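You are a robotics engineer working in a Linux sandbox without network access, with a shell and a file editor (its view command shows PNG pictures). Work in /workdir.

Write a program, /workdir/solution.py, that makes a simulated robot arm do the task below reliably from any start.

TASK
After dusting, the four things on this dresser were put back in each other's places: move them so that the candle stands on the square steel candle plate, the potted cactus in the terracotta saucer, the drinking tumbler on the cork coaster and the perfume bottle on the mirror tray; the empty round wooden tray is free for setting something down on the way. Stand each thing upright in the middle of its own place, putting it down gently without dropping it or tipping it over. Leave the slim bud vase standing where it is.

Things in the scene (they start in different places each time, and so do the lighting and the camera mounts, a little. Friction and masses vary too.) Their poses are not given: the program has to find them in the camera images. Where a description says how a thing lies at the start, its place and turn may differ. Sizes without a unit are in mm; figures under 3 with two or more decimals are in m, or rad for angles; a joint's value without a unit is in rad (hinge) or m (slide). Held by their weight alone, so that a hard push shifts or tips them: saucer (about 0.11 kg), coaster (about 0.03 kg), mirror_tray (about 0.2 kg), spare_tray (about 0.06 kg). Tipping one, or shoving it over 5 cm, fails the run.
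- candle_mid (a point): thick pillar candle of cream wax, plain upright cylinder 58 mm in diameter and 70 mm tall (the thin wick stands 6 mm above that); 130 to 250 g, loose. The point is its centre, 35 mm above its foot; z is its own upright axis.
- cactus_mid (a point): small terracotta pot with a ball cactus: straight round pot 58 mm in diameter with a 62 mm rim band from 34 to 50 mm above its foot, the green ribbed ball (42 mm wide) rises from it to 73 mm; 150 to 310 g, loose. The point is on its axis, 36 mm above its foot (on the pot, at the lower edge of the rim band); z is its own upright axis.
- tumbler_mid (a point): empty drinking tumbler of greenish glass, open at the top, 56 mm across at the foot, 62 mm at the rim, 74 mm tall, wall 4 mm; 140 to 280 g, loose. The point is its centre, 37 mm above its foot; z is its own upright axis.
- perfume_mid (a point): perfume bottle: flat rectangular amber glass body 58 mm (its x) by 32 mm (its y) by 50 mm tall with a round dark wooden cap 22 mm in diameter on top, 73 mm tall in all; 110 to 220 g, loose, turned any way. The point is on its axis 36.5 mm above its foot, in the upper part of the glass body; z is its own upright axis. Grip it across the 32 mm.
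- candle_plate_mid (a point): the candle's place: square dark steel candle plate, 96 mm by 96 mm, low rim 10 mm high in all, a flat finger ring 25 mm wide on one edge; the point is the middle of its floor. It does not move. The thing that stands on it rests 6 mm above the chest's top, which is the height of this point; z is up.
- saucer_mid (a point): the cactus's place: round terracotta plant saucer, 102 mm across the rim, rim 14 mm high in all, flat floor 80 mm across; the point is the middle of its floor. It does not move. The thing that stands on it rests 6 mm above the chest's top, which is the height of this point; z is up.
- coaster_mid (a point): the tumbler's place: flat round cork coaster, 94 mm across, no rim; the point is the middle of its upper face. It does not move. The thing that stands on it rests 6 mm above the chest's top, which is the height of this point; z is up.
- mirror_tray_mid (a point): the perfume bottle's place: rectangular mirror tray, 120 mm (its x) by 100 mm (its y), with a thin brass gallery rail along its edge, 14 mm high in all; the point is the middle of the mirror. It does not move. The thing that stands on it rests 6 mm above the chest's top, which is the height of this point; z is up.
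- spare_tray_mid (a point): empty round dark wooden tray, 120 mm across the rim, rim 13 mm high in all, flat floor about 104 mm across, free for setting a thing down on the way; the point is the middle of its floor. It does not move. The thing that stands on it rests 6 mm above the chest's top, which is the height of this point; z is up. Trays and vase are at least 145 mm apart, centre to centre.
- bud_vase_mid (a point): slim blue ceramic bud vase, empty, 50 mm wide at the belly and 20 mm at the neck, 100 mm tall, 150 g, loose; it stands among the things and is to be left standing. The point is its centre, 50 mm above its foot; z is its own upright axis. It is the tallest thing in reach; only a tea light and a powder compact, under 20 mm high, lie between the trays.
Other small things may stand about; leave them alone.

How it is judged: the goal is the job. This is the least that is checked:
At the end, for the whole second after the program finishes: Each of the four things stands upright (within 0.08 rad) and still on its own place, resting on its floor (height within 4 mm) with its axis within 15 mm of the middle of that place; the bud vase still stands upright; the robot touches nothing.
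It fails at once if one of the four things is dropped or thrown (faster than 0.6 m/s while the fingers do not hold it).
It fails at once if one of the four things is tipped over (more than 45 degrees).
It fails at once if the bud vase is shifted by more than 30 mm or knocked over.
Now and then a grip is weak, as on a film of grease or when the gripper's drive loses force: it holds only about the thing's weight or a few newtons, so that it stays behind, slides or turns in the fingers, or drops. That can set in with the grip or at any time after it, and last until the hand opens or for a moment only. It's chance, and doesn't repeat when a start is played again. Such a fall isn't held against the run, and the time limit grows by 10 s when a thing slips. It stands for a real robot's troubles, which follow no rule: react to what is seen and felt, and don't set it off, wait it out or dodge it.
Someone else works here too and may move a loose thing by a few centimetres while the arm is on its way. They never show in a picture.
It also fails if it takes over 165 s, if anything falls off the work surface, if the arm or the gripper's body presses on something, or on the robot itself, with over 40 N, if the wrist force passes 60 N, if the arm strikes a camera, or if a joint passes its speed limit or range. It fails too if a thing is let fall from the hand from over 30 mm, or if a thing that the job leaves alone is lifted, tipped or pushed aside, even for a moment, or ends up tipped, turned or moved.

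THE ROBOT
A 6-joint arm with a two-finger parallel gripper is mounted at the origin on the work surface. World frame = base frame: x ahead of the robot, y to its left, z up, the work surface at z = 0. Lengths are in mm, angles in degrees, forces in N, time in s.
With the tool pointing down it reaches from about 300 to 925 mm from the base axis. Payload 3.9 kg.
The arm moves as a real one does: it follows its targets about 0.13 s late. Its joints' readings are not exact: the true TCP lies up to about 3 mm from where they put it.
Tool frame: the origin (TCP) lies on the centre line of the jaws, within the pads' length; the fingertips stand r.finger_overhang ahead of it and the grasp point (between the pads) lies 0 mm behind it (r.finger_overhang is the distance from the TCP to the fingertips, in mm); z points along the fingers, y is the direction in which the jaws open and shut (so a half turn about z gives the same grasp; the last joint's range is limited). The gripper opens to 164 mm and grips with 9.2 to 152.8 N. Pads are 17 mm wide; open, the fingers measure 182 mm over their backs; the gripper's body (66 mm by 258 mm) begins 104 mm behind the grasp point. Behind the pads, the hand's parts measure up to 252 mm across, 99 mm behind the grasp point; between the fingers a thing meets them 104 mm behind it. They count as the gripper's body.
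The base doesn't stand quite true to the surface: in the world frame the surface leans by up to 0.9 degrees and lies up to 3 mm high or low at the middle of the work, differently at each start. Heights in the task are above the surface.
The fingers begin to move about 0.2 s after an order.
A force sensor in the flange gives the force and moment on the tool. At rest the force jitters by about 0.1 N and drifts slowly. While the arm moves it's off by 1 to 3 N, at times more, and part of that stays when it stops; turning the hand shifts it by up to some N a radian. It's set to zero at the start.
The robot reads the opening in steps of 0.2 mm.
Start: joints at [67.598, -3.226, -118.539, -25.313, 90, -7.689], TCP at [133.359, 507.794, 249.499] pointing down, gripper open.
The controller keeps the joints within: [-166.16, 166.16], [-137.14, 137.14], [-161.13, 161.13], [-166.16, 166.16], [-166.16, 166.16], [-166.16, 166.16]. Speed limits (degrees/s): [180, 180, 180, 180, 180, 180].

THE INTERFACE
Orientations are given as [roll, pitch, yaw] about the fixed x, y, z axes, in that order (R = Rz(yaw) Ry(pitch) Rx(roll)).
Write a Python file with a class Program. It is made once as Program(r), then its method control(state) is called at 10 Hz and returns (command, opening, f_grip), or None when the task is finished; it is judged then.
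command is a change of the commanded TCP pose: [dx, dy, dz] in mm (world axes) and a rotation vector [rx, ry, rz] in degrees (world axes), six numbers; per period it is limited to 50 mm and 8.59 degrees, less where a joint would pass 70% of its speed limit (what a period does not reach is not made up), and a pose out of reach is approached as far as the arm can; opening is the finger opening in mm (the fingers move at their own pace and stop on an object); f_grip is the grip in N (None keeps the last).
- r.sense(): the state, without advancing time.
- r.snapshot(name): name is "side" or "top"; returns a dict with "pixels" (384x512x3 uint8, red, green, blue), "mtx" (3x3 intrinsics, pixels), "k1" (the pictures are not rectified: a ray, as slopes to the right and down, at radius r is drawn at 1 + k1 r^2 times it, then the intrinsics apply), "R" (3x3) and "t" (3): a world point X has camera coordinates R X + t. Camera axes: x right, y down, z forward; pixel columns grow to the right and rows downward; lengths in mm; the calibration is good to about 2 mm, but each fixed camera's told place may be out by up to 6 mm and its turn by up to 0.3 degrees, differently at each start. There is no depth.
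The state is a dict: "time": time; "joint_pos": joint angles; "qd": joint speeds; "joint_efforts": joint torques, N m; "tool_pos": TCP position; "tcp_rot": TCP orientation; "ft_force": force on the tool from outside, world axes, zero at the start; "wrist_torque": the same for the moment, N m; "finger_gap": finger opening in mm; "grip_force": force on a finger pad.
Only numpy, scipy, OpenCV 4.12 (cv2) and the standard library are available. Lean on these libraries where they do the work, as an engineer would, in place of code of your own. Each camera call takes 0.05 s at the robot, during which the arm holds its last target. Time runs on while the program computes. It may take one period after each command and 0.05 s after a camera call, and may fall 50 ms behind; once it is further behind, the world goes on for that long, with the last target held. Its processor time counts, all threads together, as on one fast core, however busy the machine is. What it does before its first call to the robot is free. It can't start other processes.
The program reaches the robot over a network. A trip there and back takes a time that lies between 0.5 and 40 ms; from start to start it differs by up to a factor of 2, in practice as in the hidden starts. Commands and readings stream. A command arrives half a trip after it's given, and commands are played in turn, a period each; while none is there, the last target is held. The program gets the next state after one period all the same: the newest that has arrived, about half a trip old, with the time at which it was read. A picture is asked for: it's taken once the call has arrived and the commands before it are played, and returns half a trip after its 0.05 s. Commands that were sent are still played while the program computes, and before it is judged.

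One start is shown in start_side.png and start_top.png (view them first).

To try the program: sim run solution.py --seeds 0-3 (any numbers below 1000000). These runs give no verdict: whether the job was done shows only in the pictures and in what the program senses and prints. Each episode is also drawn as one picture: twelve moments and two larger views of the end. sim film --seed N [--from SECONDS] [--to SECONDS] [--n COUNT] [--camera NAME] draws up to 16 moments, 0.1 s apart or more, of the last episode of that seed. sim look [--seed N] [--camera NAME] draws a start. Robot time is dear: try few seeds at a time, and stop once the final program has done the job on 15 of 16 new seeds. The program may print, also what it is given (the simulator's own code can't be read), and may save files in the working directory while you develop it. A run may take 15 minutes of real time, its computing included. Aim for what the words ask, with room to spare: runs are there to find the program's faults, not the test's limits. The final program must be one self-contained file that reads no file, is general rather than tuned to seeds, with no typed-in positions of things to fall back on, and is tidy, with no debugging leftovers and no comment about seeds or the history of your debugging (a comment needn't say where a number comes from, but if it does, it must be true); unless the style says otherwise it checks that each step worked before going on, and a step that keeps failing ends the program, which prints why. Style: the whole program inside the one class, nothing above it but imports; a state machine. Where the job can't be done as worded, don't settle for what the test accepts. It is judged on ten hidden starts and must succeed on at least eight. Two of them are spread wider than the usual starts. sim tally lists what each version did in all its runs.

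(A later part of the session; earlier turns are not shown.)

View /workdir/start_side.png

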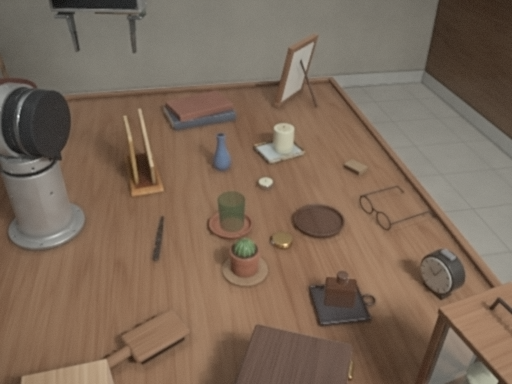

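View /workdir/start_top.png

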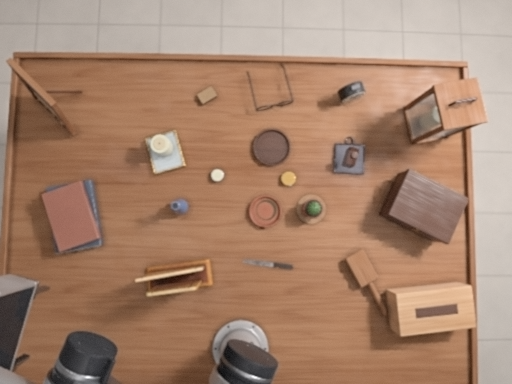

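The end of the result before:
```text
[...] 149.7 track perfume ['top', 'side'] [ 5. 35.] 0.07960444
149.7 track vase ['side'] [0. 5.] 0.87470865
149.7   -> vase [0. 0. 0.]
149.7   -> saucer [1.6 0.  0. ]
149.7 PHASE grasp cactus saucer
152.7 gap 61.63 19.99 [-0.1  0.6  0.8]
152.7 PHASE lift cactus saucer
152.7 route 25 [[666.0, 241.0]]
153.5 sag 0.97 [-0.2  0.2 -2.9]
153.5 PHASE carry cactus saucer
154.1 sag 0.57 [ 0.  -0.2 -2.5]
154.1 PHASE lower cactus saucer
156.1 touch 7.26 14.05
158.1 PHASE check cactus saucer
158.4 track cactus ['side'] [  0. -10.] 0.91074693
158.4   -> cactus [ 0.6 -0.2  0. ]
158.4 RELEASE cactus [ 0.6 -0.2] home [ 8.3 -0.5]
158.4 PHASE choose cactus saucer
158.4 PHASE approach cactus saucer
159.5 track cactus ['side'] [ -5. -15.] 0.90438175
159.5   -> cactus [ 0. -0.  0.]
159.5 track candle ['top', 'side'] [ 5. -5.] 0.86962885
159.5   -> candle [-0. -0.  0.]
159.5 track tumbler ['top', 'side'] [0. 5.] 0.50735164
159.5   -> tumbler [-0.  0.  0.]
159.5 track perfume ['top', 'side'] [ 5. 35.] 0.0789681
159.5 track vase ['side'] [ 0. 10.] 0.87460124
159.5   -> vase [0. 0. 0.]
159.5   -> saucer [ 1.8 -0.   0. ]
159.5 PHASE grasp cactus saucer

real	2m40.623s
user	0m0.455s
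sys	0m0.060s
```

```bash
cd /workdir; cat > tr.py <<'E'
import pickle,sys,numpy as np
np.set_printoptions(precision=1,suppress=True,linewidth=200,floatmode='fixed')
f=sys.argv[1]; log=pickle.load(open(f if '.' in f else f'runs/s{f}.pkl','rb'))[0]
for st,ph,th,tg in log:
    if float(sys.argv[2])<=st['time']<=float(sys.argv[3]): print('%.1f'%st['time'],ph,th,st['tool_pos'],st['tool_pos']-tg,'F',st['ft_force'],'M',st['wrist_torque']*100,'gap %.1f g %.1f'%(st['finger_gap'],st['grip_force']),st['joint_pos'][1:4] if len(sys.argv)>4 else '')
E
python3 tr.py 0 51 60.5 j; python3 tr.py runs/s0.tail 0 200 | tail -60
```

View /workdir/pics/film_62_0.png

```text
51.1 carry cactus [ 431.3 -266.6   64.0] [ 1.4 -1.0  0.3] F [-2.2  0.1 -3.6] M [0.6 6.9 0.9] gap 61.6 g 20.0 [  17.0 -137.0  -64.0]
51.3 carry cactus [ 431.3 -266.6   64.1] [ 6.5 -6.4  0.4] F [-2.5  0.4 -3.4] M [1.7 6.4 0.8] gap 61.6 g 20.0 [  17.0 -137.0  -64.0]
51.4 carry cactus [ 430.3 -265.8   64.5] [ 14.3 -14.7   0.7] F [-1.2 -0.8 -3.3] M [-10.6  -4.2  -0.8] gap 61.6 g 20.0 [  16.8 -137.2  -64.1]
51.5 carry cactus [ 425.9 -261.4   64.5] [ 20.0 -20.9   0.6] F [-1.2 -0.7 -3.1] M [-12.2  -6.5   0.7] gap 61.6 g 20.0 [  16.3 -138.2  -64.5]
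51.6 carry cactus [ 418.3 -253.3   64.4] [ 21.7 -24.1   0.4] F [-1.3 -0.1 -3.1] M [-5.5 -1.7  0.2] gap 61.6 g 20.0 [  15.4 -139.8  -65.2]
51.7 carry cactus [ 409.0 -243.4   64.5] [ 20.2 -26.5   0.3] F [-2.4 -0.3 -3.8] M [-3.6  5.5  1.8] gap 61.6 g 20.0 [  14.2 -141.8  -66.0]
51.8 carry cactus [ 399.8 -232.4   64.6] [ 15.3 -29.5   0.3] F [-2.6 -0.1 -2.5] M [-2.8  9.0 -0.5] gap 61.6 g 20.0 [  12.9 -143.9  -66.8]
51.9 carry cactus [ 391.9 -220.3   64.7] [  9.9 -31.8   0.3] F [-3.3 -0.9 -3.0] M [-4.9 15.8  1.5] gap 61.6 g 20.0 [  11.7 -145.9  -67.6]
52.0 carry cactus [ 386.5 -206.8   64.8] [  6.1 -33.0   0.3] F [-3.5 -0.5 -3.8] M [-2.8 12.5  0.8] gap 61.6 g 20.0 [  10.6 -147.6  -68.2]
52.1 carry cactus [ 383.3 -192.5   64.9] [  3.3 -33.3   0.3] F [-2.8  0.4 -3.0] M [-1.3  8.9 -0.0] gap 61.6 g 20.0 [   9.7 -149.0  -68.7]
52.2 carry cactus [ 381.4 -177.9   65.0] [  1.4 -33.4   0.3] F [-2.5 -0.0 -3.1] M [-0.8 11.4  0.8] gap 61.6 g 20.0 [   8.9 -150.2  -69.1]
52.3 carry cactus [ 380.6 -163.2   65.1] [  0.6 -33.4   0.3] F [-2.2 -0.2 -3.0] M [-1.0  7.4  1.3] gap 61.6 g 20.0 [   8.2 -151.2  -69.4]
52.4 carry cactus [ 380.4 -148.5   65.2] [  0.4 -33.3   0.3] F [-2.7 -0.3 -3.3] M [-1.6  7.3  0.1] gap 61.6 g 20.0 [   7.6 -152.0  -69.6]
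52.5 carry cactus [ 380.3 -133.8   65.2] [  0.6 -33.3   0.2] F [-2.5 -0.4 -1.7] M [-0.9  6.1  0.7] gap 61.6 g 20.0 [   7.0 -152.8  -69.8]
52.6 carry cactus [ 380.3 -119.1   65.4] [  3.0 -33.2   0.3] F [-1.7 -0.8 -2.5] M [-0.3  4.9  0.5] gap 61.6 g 20.0 [   6.5 -153.5  -70.0]
52.7 carry cactus [ 380.0 -104.5   65.5] [  9.6 -31.3   0.3] F [-1.6  0.4 -3.4] M [-0.1 -0.5  1.1] gap 61.6 g 20.0 [   6.0 -154.1  -70.2]
52.8 carry cactus [377.7 -90.1  65.6] [ 16.6 -28.4   0.3] F [-0.8  0.8 -2.9] M [ 2.6 -7.4  1.4] gap 61.6 g 20.0 [   5.3 -155.0  -70.3]
52.9 carry cactus [372.1 -76.9  65.8] [ 20.7 -26.1   0.3] F [-0.8  0.3 -2.6] M [ 3.0 -2.4  1.6] gap 61.6 g 20.0 [   4.4 -156.2  -70.6]
53.0 carry cactus [363.8 -64.9  65.8] [ 22.1 -25.1   0.3] F [-1.8 -0.2 -1.9] M [3.0 1.3 0.7] gap 61.6 g 20.0 [   3.1 -157.7  -70.8]
53.1 carry cactus [354.4 -53.6  66.0] [ 20.6 -26.2   0.3] F [-2.2 -0.0 -2.7] M [1.4 7.7 0.5] gap 61.6 g 20.0 [   1.7 -159.2  -70.9]
53.2 carry cactus [346.1 -42.6  66.9] [ 17.8 -28.7   1.2] F [-2.8 -0.1 -2.6] M [-2.0 17.0 -0.4] gap 61.6 g 20.0 [   0.1 -160.5  -70.6]
53.3 carry cactus [340.5 -30.6  69.1] [ 14.7 -31.1   3.2] F [-2.7 -0.7 -3.1] M [-2.3 10.1  0.3] gap 61.6 g 20.0 [  -1.9 -161.0  -68.9]
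53.4 carry cactus [337.5 -17.7  71.7] [ 12.4 -32.8   5.7] F [-2.8 -0.1 -2.9] M [-3.7  8.4  0.6] gap 61.6 g 20.0 [  -3.6 -161.1  -67.1]
53.5 carry cactus [335.9  -3.9  73.4] [ 10.2 -33.7   7.3] F [-2.7  0.1 -1.7] M [-0.3  6.6  0.7] gap 61.6 g 20.0 [  -4.7 -161.1  -66.0]
53.6 carry cactus [335.0  10.5  73.9] [  6.7 -33.7   7.7] F [-1.8 -0.5 -3.2] M [-1.3  2.2  0.4] gap 61.6 g 20.0 [  -5.0 -161.1  -65.6]
53.7 carry cactus [333.9  25.1  73.5] [  0.5 -32.7   7.2] F [-2.9  0.6 -3.6] M [ 1.4 16.1  1.8] gap 61.6 g 20.0 [  -5.0 -161.0  -65.5]
53.8 carry cactus [335.3  39.3  73.2] [ -5.3 -31.3   6.9] F [-3.4  0.2 -2.9] M [ 2.4 14.5  1.0] gap 61.6 g 20.0 [  -4.5 -160.6  -65.5]
53.9 carry cactus [339.4  53.0  73.2] [ -9.7 -29.5   6.9] F [-3.1  0.1 -2.7] M [ 3.6 10.4 -0.3] gap 61.6 g 20.0 [  -3.5 -159.8  -65.6]
54.0 carry cactus [345.8  66.0  73.4] [-13.0 -27.5   7.0] F [-2.8 -0.1 -3.0] M [2.9 8.6 0.3] gap 61.6 g 20.0 [  -2.2 -158.7  -65.8]
54.1 carry cactus [353.8  78.1  73.5] [-15.3 -25.9   7.0] F [-2.9  0.2 -1.9] M [2.7 8.1 0.4] gap 61.6 g 20.0 [  -0.8 -157.3  -65.8]
54.2 carry cactus [363.3  89.3  73.7] [-16.1 -25.1   7.2] F [-3.3 -0.1 -2.3] M [ 1.6 12.3  0.6] gap 61.6 g 20.0 [   0.8 -155.7  -65.8]
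54.3 carry cactus [374.1 100.2  74.1] [-15.7 -24.6   7.6] F [-2.2 -0.3 -2.1] M [ 1.9  3.3 -0.1] gap 61.6 g 20.0 [   2.4 -153.9  -65.7]
54.4 carry cactus [384.3 110.7  74.0] [-15.8 -24.6   7.5] F [-2.2  0.3 -3.0] M [1.4 5.3 1.1] gap 61.6 g 20.0 [   4.0 -152.0  -65.5]
54.5 carry cactus [394.6 121.1  74.1] [-15.2 -25.1   7.5] F [-3.3  0.3 -4.0] M [0.7 4.6 0.5] gap 61.6 g 20.0 [   5.5 -150.2  -65.1]
54.6 carry cactus [404.9 131.7  74.2] [-13.6 -26.3   7.5] F [-2.2  0.1 -3.3] M [0.6 2.9 0.9] gap 61.6 g 20.0 [   6.9 -148.3  -64.7]
54.7 carry cactus [414.7 142.5  74.2] [ -9.5 -28.9   7.4] F [-3.0  0.2 -3.6] M [-2.3  0.6  0.4] gap 61.6 g 20.0 [   8.3 -146.4  -64.1]
54.8 carry cactus [423.5 154.1  74.2] [ -3.6 -31.7   7.4] F [-2.2  0.0 -2.7] M [-3.9 -3.9  0.5] gap 61.6 g 20.0 [   9.6 -144.6  -63.6]
54.9 carry cactus [430.1 167.1  74.3] [  0.8 -33.2   7.4] F [-2.4 -0.3 -3.0] M [-1.0 -3.5  1.3] gap 61.6 g 20.0 [  10.6 -143.0  -63.1]
55.0 carry cactus [434.2 181.3  74.2] [  3.1 -33.6   7.2] F [-2.2  0.0 -3.1] M [0.0 0.5 0.5] gap 61.6 g 20.0 [  11.5 -141.6  -62.6]
55.1 carry cactus [436.9 195.7  74.2] [  2.1 -33.4   7.1] F [-3.3 -0.2 -3.3] M [0.5 1.0 0.4] gap 61.6 g 20.0 [  12.4 -140.3  -62.1]
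55.2 carry cactus [439.1 210.3  74.3] [  0.7 -33.0   7.1] F [-2.6 -0.5 -3.1] M [ 2.7  7.4 -0.1] gap 61.6 g 20.0 [  13.1 -139.1  -61.7]
55.3 carry cactus [442.3 224.7  74.4] [  3.4 -31.2   7.1] F [-3.2 -0.0 -2.5] M [ 2.9  5.0 -0.6] gap 61.6 g 20.0 [  14.0 -137.7  -61.1]
55.4 carry cactus [445.5 238.7  74.5] [  6.7 -24.5   7.2] F [-1.6 -0.5 -2.5] M [ 4.6 -4.5  0.4] gap 61.6 g 20.0 [  14.9 -136.2  -60.6]
55.5 carry cactus [446.9 251.3  74.6] [  8.1 -14.0   7.2] F [-1.9  1.0 -2.4] M [13.9  0.5  0.1] gap 61.6 g 20.0 [  15.6 -135.1  -60.1]
55.6 carry cactus [447.1 259.9  74.6] [ 8.3 -5.3  7.3] F [-2.4  1.0 -3.6] M [18.1  3.2 -0.1] gap 61.6 g 20.0 [  16.0 -134.4  -59.8]
55.7 carry cactus [447.1 263.9  74.6] [ 8.3 -1.4  7.3] F [-2.0  0.2 -2.8] M [9.3 3.6 0.5] gap 61.6 g 20.0 [  16.2 -134.1  -59.7]
55.8 carry cactus [447.1 264.9  74.6] [ 8.3 -0.4  7.3] F [-2.0 -0.3 -2.5] M [2.1 3.6 1.3] gap 61.6 g 20.0 [  16.2 -134.0  -59.7]
55.9 lower cactus [447.1 265.1  74.6] [ 8.3 -0.2  7.2] F [-2.4 -0.5 -2.7] M [-1.1  5.1  0.8] gap 61.6 g 20.0 [  16.3 -134.0  -59.7]
56.0 lower cactus [447.3 265.1  74.7] [ 8.4 -0.2  8.5] F [-2.6 -0.5 -2.8] M [-1.4  4.5  1.7] gap 61.6 g 20.0 [  16.2 -134.0  -59.7]
56.1 lower cactus [447.2 265.1  74.5] [ 8.3 -0.1  9.6] F [-2.2 -0.5 -2.3] M [-0.8  2.1  1.8] gap 61.6 g 20.0 [  16.3 -134.0  -59.7]
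56.2 lower cactus [447.3 265.2  73.7] [ 8.5 -0.1 10.0] F [-2.7 -0.3 -3.3] M [-0.8  5.3  0.5] gap 61.6 g 20.0 [  16.4 -134.0  -59.8]
56.3 lower cactus [447.9 265.5  73.1] [ 9.1  0.2 10.5] F [-2.2  0.2 -2.6] M [0.6 1.8 0.4] gap 61.6 g 20.0 [  16.6 -134.0  -60.1]
56.4 lower cactus [447.8 265.4  71.7] [ 9.0  0.1 10.4] F [-2.4  0.1 -2.3] M [ 0.4  3.4 -0.1] gap 61.6 g 20.0 [  16.8 -134.0  -60.3]
56.5 lower cactus [447.5 265.3  70.4] [ 8.7  0.1 10.2] F [-1.9  0.1 -2.2] M [1.0 3.7 1.4] gap 61.6 g 20.0 [  17.0 -134.1  -60.6]
56.6 lower cactus [447.4 265.3  69.1] [ 8.5  0.0 10.2] F [-2.1  0.3 -2.2] M [ 0.7  4.1 -0.6] gap 61.6 g 20.0 [  17.2 -134.2  -60.9]
56.7 lower cactus [447.4 265.3  67.9] [ 8.5 -0.0 10.1] F [-2.2  0.6 -2.2] M [2.3 3.7 0.7] gap 61.6 g 20.0 [  17.4 -134.3  -61.1]
56.8 lower cactus [447.3 265.2  66.6] [ 8.5 -0.0 10.1] F [-2.6  0.0 -2.0] M [ 0.7  5.4 -0.4] gap 61.6 g 20.0 [  17.6 -134.3  -61.4]
56.9 lower cactus [447.2 265.2  65.4] [ 8.4 -0.0 10.1] F [-2.1  0.0 -2.2] M [ 0.9  3.8 -0.1] gap 61.6 g 20.0 [  17.8 -134.4  -61.7]
57.0 lower cactus [447.3 265.2  64.2] [ 8.5 -0.1 10.1] F [-2.6  0.4 -1.9] M [2.0 5.9 1.0] gap 61.6 g 20.0 [  18.0 -134.5  -61.9]
57.1 lower cactus [447.3 265.2  63.0] [ 8.4 -0.1 10.1] F [-2.6  0.6 -2.7] M [ 3.2  5.3 -0.9] gap 61.6 g 20.0 [  18.2 -134.5  -62.2]
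57.2 lower cactus [447.3 265.2  61.8] [ 8.4 -0.1 10.1] F [-2.6  0.1 -2.3] M [1.9 4.2 0.1] gap 61.6 g 20.0 [  18.4 -134.6  -62.4]
57.3 lower cactus [447.3 265.2  60.6] [ 8.5 -0.1 10.1] F [-2.8  0.6 -2.2] M [1.8 5.0 0.9] gap 61.6 g 20.0 [  18.6 -134.6  -62.7]
57.4 lower cactus [447.3 265.1  59.4] [ 8.4 -0.1 10.1] F [-2.4  0.7 -2.0] M [ 2.2  3.8 -0.7] gap 61.6 g 20.0 [  18.8 -134.7  -62.9]
57.5 lower cactus [447.2 265.1  58.2] [ 8.4 -0.1 10.1] F [-2.2  0.2 -1.8] M [ 2.5  2.5 -0.1] gap 61.6 g 20.0 [  19.0 -134.7  -63.2]
57.6 lower cactus [447.2 265.1  57.0] [ 8.4 -0.1 10.0] F [-2.6  0.1 -2.9] M [ 0.2  4.8 -0.4] gap 61.6 g 20.0 [  19.2 -134.8  -63.5]
57.7 lower cactus [447.2 265.2  55.8] [ 8.4 -0.1 10.1] F [-2.4  0.4 -2.6] M [ 1.6  4.7 -0.9] gap 61.6 g 20.0 [  19.4 -134.8  -63.7]
57.8 lower cactus [447.2 265.2  54.6] [ 8.4 -0.1 10.1] F [-2.1  0.2 -2.2] M [ 2.1  4.1 -0.3] gap 61.6 g 20.0 [  19.6 -134.9  -64.0]
57.9 lower cactus [447.2 265.2  53.4] [ 8.4 -0.1 10.1] F [-2.2  0.3 -2.5] M [ 1.3  3.9 -0.3] gap 61.6 g 20.0 [  19.8 -134.9  -64.2]
58.0 lower cactus [447.2 265.1  52.2] [ 8.4 -0.1 10.1] F [-2.5  0.8 -2.3] M [ 3.2  4.4 -0.4] gap 61.6 g 20.0 [  20.0 -135.0  -64.5]
58.1 lower cactus [447.3 265.2  51.0] [ 8.5 -0.1 10.1] F [-2.4  0.6 -2.3] M [ 1.7  5.2 -0.6] gap 61.6 g 20.0 [  20.2 -135.0  -64.7]
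58.2 lower cactus [447.2 265.2  49.8] [ 8.4 -0.1 10.1] F [-2.6  0.3 -2.0] M [1.2 4.7 0.2] gap 61.6 g 20.0 [  20.5 -135.1  -65.0]
58.3 lower cactus [448.2 265.5  49.5] [9.4 0.2 0.0] F [-7.2 -1.6 14.1] M [-54.0 111.4  -0.4] gap 61.6 g 20.0 [  20.6 -135.1  -65.3]
58.4 lower cactus [448.5 265.6  49.7] [9.6 0.3 0.1] F [ 0.4  1.4 -0.2] M [ 13.6 -48.0   1.1] gap 61.6 g 20.0 [  20.6 -135.1  -65.4]
58.5 lower cactus [446.0 264.6  52.3] [ 7.1 -0.7  2.8] F [-3.4 -0.0 -2.6] M [-3.7 13.9 -0.2] gap 61.6 g 20.0 [  19.9 -135.0  -64.2]
58.6 lower cactus [446.7 264.9  55.4] [ 7.8 -0.4  5.9] F [-2.5  0.4 -2.5] M [ 3.0  0.6 -0.4] gap 61.6 g 20.0 [  19.4 -134.9  -63.7]
58.7 lower cactus [446.8 264.9  56.2] [ 8.0 -0.4  6.7] F [-2.6  0.6 -3.4] M [ 2.8  3.0 -1.4] gap 61.6 g 20.0 [  19.3 -134.8  -63.6]
58.8 lower cactus [446.9 265.0  56.5] [ 8.1 -0.3  6.9] F [-2.3  0.8 -3.2] M [2.9 2.9 0.4] gap 61.6 g 20.0 [  19.3 -134.8  -63.5]
58.9 lower cactus [447.3 265.1  56.8] [ 8.4 -0.2  7.3] F [-2.4  0.4 -0.6] M [-4.7  3.8  0.4] gap 69.7 g 0.0 [  19.2 -134.8  -63.5]
59.0 lower cactus [447.4 265.2  57.0] [ 8.6 -0.1  7.4] F [-2.4  0.5 -0.3] M [ 0.5  4.3 -0.3] gap 83.8 g 0.0 [  19.2 -134.8  -63.5]
59.1 lower cactus [447.4 265.2  57.0] [ 8.6 -0.1  7.5] F [-2.5  0.5 -0.3] M [1.2 4.1 0.5] gap 98.5 g 0.0 [  19.2 -134.8  -63.5]
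59.2 lower cactus [447.4 265.2  57.0] [ 8.5 -0.1  7.4] F [-2.6  0.4 -0.6] M [ 0.9  6.0 -0.6] gap 105.0 g 0.0 [  19.2 -134.8  -63.5]
59.3 lower cactus [447.4 265.1  57.0] [ 8.5 -0.1  7.4] F [-2.4  0.4 -0.6] M [ 0.7  4.7 -0.6] gap 105.9 g 0.0 [  19.2 -134.8  -63.5]
59.4 lower cactus [447.3 265.2  56.9] [ 8.5 -0.1  5.3] F [-2.7  0.6 -0.6] M [ 0.3  5.0 -1.5] gap 105.9 g 0.0 [  19.2 -134.8  -63.5]
59.5 lower cactus [447.2 265.1  57.1] [ 8.4 -0.2 -2.3] F [-2.2  0.4 -1.1] M [ 1.6  5.1 -0.8] gap 105.9 g 0.0 [  19.2 -134.8  -63.4]
59.6 lower cactus [447.0 265.0  58.9] [  8.1  -0.3 -13.8] F [-2.1  0.2 -1.6] M [0.5 4.4 0.4] gap 105.9 g 0.0 [  18.8 -134.7  -63.0]
59.7 lower cactus [447.0 265.1  65.3] [  8.1  -0.2 -22.9] F [-2.1  0.5 -1.9] M [ 0.1  5.1 -0.3] gap 105.9 g 0.0 [  17.8 -134.4  -61.6]
59.8 lower cactus [447.2 265.1  76.6] [  8.3  -0.2 -27.0] F [-2.9  0.6 -1.1] M [1.6 3.9 0.6] gap 105.9 g 0.0 [  15.9 -133.8  -59.2]
59.9 lower cactus [447.4 265.2  90.9] [  8.5  -0.1 -28.2] F [-2.1  0.0 -0.9] M [0.3 2.2 0.2] gap 105.9 g 0.0 [  13.7 -133.0  -56.1]
60.0 lower cactus [447.5 265.2 106.3] [  8.6  -0.0 -26.2] F [-2.1  0.7 -1.1] M [0.8 4.0 0.8] gap 105.9 g 0.0 [  11.4 -132.1  -52.9]
60.1 lower cactus [447.6 265.3 121.5] [  8.8   0.0 -18.6] F [-2.1 -0.2 -0.4] M [-0.1  2.4  0.8] gap 105.9 g 0.0 [   9.2 -131.0  -49.7]
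60.2 lower cactus [447.7 265.3 135.1] [ 8.8  0.0 -7.2] F [-3.0  1.0  1.1] M [0.9 6.5 0.3] gap 105.9 g 0.0 [   7.4 -130.0  -46.9]
60.3 check cactus [447.7 265.3 144.4] [8.8 0.1 2.1] F [-2.2  0.8  1.0] M [ 1.1  4.3 -0.3] gap 105.9 g 0.0 [   6.2 -129.3  -45.0]
60.4 check cactus [447.5 265.3 148.4] [ 8.6 -0.0  6.1] F [-2.9  0.2  0.1] M [0.1 4.7 0.4] gap 105.9 g 0.0 [   5.7 -128.9  -44.2]
178.5 grasp cactus [684.3 240.7  91.6] [ 8.4 -0.3 22.3] F [-2.3  0.3  0.8] M [1.8 5.1 0.0] gap 122.0 g 0.0 
178.6 grasp cactus [684.3 240.7  85.1] [ 8.4 -0.3 22.3] F [-2.4  0.5  0.5] M [-1.1  4.8  0.6] gap 122.0 g 0.0 
178.7 grasp cactus [684.3 240.7  78.5] [ 8.5 -0.3 22.3] F [-2.4  0.5 -0.1] M [1.3 2.7 0.6] gap 122.0 g 0.0 
178.8 grasp cactus [684.4 240.7  72.0] [ 8.5 -0.3 20.7] F [-2.3  0.7  0.1] M [ 1.2  4.3 -0.8] gap 122.0 g 0.0 
178.9 grasp cactus [684.3 240.8  65.6] [ 8.4 -0.3 15.9] F [-2.6  0.7 -0.2] M [1.4 4.3 0.1] gap 122.0 g 0.0 
179.0 grasp cactus [684.2 240.7  60.4] [ 8.3 -0.3 10.7] F [-2.2  0.8 -0.3] M [ 0.9  2.3 -0.1] gap 122.0 g 0.0 
179.1 grasp cactus [684.2 240.7  57.8] [ 8.3 -0.3  8.1] F [-2.1  0.7  0.0] M [ 0.3  4.0 -0.9] gap 122.0 g 0.0 
179.2 grasp cactus [684.4 240.7  57.2] [ 8.5 -0.3  7.5] F [-2.1  0.5  0.3] M [ 0.6  2.7 -0.6] gap 122.0 g 0.0 
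179.3 grasp cactus [684.4 240.8  57.2] [ 8.5 -0.3  7.5] F [-1.9  0.1  0.5] M [-0.0  3.1  0.1] gap 122.0 g 0.0 
179.4 grasp cactus [684.4 240.8  57.2] [ 8.6 -0.3  7.5] F [-1.9  0.1  0.2] M [ 1.2  3.1 -0.7] gap 122.0 g 0.0 
179.5 grasp cactus [684.4 240.7  57.1] [ 8.5 -0.3  7.4] F [-2.1  0.3  0.3] M [-0.5  3.9 -0.7] gap 122.0 g 0.0 
179.6 grasp cactus [684.4 240.8  57.1] [ 8.5 -0.2  7.4] F [-2.1  0.4  0.7] M [0.8 4.7 0.2] gap 113.9 g 0.0 
179.7 grasp cactus [684.3 240.8  57.0] [ 8.4 -0.2  7.3] F [-2.0  0.3  0.2] M [0.2 3.8 1.2] gap 99.8 g 0.0 
179.8 grasp cactus [684.3 240.9  57.1] [ 8.4 -0.1  7.4] F [-2.0  0.3  0.3] M [0.7 2.9 0.1] gap 85.1 g 0.0 
179.9 grasp cactus [684.2 241.0  57.0] [ 8.3 -0.1  7.3] F [-4.3  0.1  2.1] M [-0.8 66.2 -0.6] gap 70.1 g 1.0 
180.0 grasp cactus [684.3 241.0  57.0] [ 8.4 -0.0  7.3] F [-2.5  0.4  1.4] M [ 3.8 20.9 -0.4] gap 61.6 g 20.0 
180.1 lift cactus [684.3 241.0  57.0] [ 8.4 -0.0  4.9] F [-2.2  0.1  1.2] M [ 0.7 21.4 -0.6] gap 61.6 g 20.0 
180.2 lift cactus [684.3 241.0  57.0] [ 8.4 -0.1  0.2] F [-2.4  0.2  1.5] M [ 0.6 22.4  0.7] gap 61.6 g 20.0 
180.3 lift cactus [683.3 240.7  57.4] [ 7.4 -0.3 -4.2] F [-2.0  0.7 -3.0] M [ 4.0  2.8 -0.2] gap 61.6 g 20.0 
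180.4 lift cactus [682.8 240.6  60.8] [ 6.9 -0.4 -5.5] F [-1.9 -0.2 -3.4] M [-0.8  3.8  0.6] gap 61.6 g 20.0 
180.5 lift cactus [683.5 240.8  66.3] [ 7.6 -0.2 -2.4] F [-2.9  0.1 -2.7] M [ 2.8  1.8 -0.4] gap 61.6 g 20.0 
180.6 lift cactus [683.9 240.9  71.5] [ 8.0 -0.1  2.8] F [-2.9 -0.1 -2.5] M [ 2.1  2.3 -0.6] gap 61.6 g 20.0 
180.7 lift cactus [684.2 241.0  74.8] [ 8.4 -0.0  6.1] F [-2.4 -0.2 -2.3] M [1.5 4.0 1.0] gap 61.6 g 20.0 
180.8 lift cactus [684.2 241.0  75.7] [ 8.3 -0.1  7.0] F [-2.8  0.2 -3.0] M [ 1.7  3.8 -0.4] gap 61.6 g 20.0 
180.9 carry cactus [684.1 240.9  75.8] [ 8.2 -0.1  7.1] F [-2.5  0.2 -3.4] M [1.4 3.8 0.0] gap 61.6 g 20.0 
181.1 carry cactus [684.2 241.0  75.8] [ 7.9 -0.1  7.2] F [-2.6  0.2 -3.3] M [ 1.0  4.5 -0.0] gap 61.6 g 20.0 
181.2 carry cactus [684.3 241.0  76.0] [ 7.8 -0.2  7.3] F [-2.8  0.1 -3.1] M [1.3 4.9 0.1] gap 61.6 g 20.0 
181.3 carry cactus [684.6 241.1  76.3] [ 8.0 -0.1  7.6] F [-2.9  0.4 -3.2] M [ 2.0  5.9 -0.2] gap 61.6 g 20.0 
181.4 carry cactus [685.0 241.1  76.6] [ 8.3 -0.0  7.9] F [-2.9  0.5 -3.2] M [0.9 5.5 0.7] gap 61.6 g 20.0 
181.5 lower cactus [685.2 241.2  76.8] [8.5 0.0 8.1] F [-3.1  0.3 -3.3] M [0.7 6.7 1.5] gap 61.6 g 20.0 
181.7 lower cactus [685.1 241.2  76.5] [8.5 0.0 9.0] F [-2.9  0.1 -3.1] M [0.3 5.0 0.6] gap 61.6 g 20.0 
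181.8 lower cactus [685.0 241.2  76.2] [8.4 0.0 9.9] F [-2.7 -0.0 -3.1] M [0.5 4.3 0.2] gap 61.6 g 20.0 
181.8 lower cactus [685.0 241.2  75.2] [ 8.3  0.0 10.1] F [-2.7  0.4 -3.1] M [0.5 4.1 0.6] gap 61.6 g 20.0 
181.9 lower cactus [685.5 241.3  74.5] [ 8.8  0.2 10.6] F [-3.0  0.3 -2.5] M [ 2.0  5.5 -0.3] gap 61.6 g 20.0 
182.1 lower cactus [685.7 241.3  73.4] [ 9.0  0.2 10.7] F [-2.5  0.5 -2.7] M [2.1 4.7 1.3] gap 61.6 g 20.0 
182.2 lower cactus [685.4 241.3  71.9] [ 8.7  0.1 10.4] F [-2.6  0.6 -2.5] M [ 2.5  5.0 -0.2] gap 61.6 g 20.0 
182.2 lower cactus [685.2 241.2  70.6] [ 8.6  0.1 10.3] F [-2.3  0.9 -2.7] M [ 3.1  3.2 -0.1] gap 61.6 g 20.0 
182.3 lower cactus [685.1 241.2  69.3] [ 8.5  0.0 10.2] F [-2.0  0.2 -2.6] M [ 1.2  3.4 -0.3] gap 61.6 g 20.0 
182.4 lower cactus [685.1 241.2  68.1] [ 8.5  0.0 10.2] F [-2.2 -0.2 -2.6] M [-0.3  3.8 -0.1] gap 61.6 g 20.0 
182.6 lower cactus [685.1 241.2  66.8] [ 8.4  0.0 10.1] F [-1.9 -0.3 -2.2] M [0.3 3.6 0.1] gap 61.6 g 20.0 
182.7 lower cactus [685.0 241.1  65.5] [ 8.4 -0.0 10.0] F [-1.7  0.1 -2.2] M [0.9 2.7 0.2] gap 61.6 g 20.0 
182.8 lower cactus [685.1 241.0  64.4] [ 8.4 -0.1 10.1] F [-2.5  0.6 -2.5] M [ 2.5  3.2 -1.2] gap 61.6 g 20.0 
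182.8 lower cactus [685.1 241.0  63.2] [ 8.4 -0.1 10.1] F [-2.6  0.8 -2.2] M [ 3.4  2.8 -0.3] gap 61.6 g 20.0 
182.9 lower cactus [685.1 241.0  62.0] [ 8.4 -0.2 10.1] F [-2.3  0.5 -2.8] M [1.5 3.0 0.3] gap 61.6 g 20.0 
183.1 lower cactus [685.1 241.0  60.8] [ 8.4 -0.1 10.1] F [-2.6  0.6 -2.6] M [2.5 3.6 0.6] gap 61.6 g 20.0 
183.2 lower cactus [685.1 241.1  59.6] [ 8.4 -0.1 10.1] F [-2.4  0.8 -2.8] M [ 2.7  4.5 -1.2] gap 61.6 g 20.0 
183.2 lower cactus [685.1 241.0  58.4] [ 8.4 -0.2 10.1] F [-2.2  0.8 -2.2] M [ 3.2  3.7 -0.4] gap 61.6 g 20.0 
183.3 lower cactus [685.1 241.0  57.2] [ 8.4 -0.1 10.1] F [-2.5  0.4 -2.4] M [ 3.5  5.4 -1.1] gap 61.6 g 20.0 
183.4 lower cactus [685.7 241.2  57.0] [9.1 0.1 0.0] F [-7.9 -0.9 11.0] M [-38.6 192.2   1.6] gap 61.6 g 20.0 
183.6 lower cactus [686.0 241.2  57.1] [9.3 0.1 0.1] F [-0.1  1.0  0.8] M [ 12.5 -49.2   0.8] gap 61.6 g 20.0 
183.7 lower cactus [683.9 240.7  59.3] [ 7.3 -0.4  2.3] F [-3.0  0.1 -3.3] M [-0.8 13.1 -0.7] gap 61.6 g 20.0 
183.8 lower cactus [684.4 240.8  62.4] [ 7.8 -0.3  5.4] F [-2.5  0.6 -2.3] M [ 1.9  1.6 -0.3] gap 61.6 g 20.0 
183.8 lower cactus [684.6 240.9  63.3] [ 7.9 -0.2  6.3] F [-2.3  0.4 -2.9] M [1.6 2.9 0.8] gap 61.6 g 20.0 
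183.9 lower cactus [684.7 240.9  63.6] [ 8.0 -0.2  6.6] F [-2.1  0.3 -3.1] M [ 1.0  2.8 -0.9] gap 61.6 g 20.0 
184.1 lower cactus [685.2 241.0  64.3] [ 8.5 -0.2  7.3] F [-2.6  0.5 -0.8] M [-0.6  3.5  0.4] gap 69.7 g 0.0 
184.2 lower cactus [685.3 241.0  64.5] [ 8.6 -0.1  7.5] F [-2.8  0.5 -0.7] M [1.1 4.8 0.5] gap 83.8 g 0.0 
184.2 lower cactus [685.3 241.1  64.6] [ 8.6 -0.1  7.6] F [-2.7  0.6 -0.7] M [0.9 5.3 1.2] gap 98.5 g 0.0 
184.3 lower cactus [685.3 241.0  64.5] [ 8.6 -0.1  7.5] F [-2.9  0.5 -0.6] M [ 1.5  4.4 -0.1] gap 105.0 g 0.0 
184.4 lower cactus [685.2 241.1  64.5] [ 8.6 -0.1  7.6] F [-2.5  0.4 -0.8] M [1.8 4.9 0.1] gap 105.9 g 0.0 
184.6 lower cactus [685.2 241.0  64.5] [ 8.5 -0.1  5.5] F [-2.7  0.6 -0.9] M [0.7 5.5 1.2] gap 105.9 g 0.0
```

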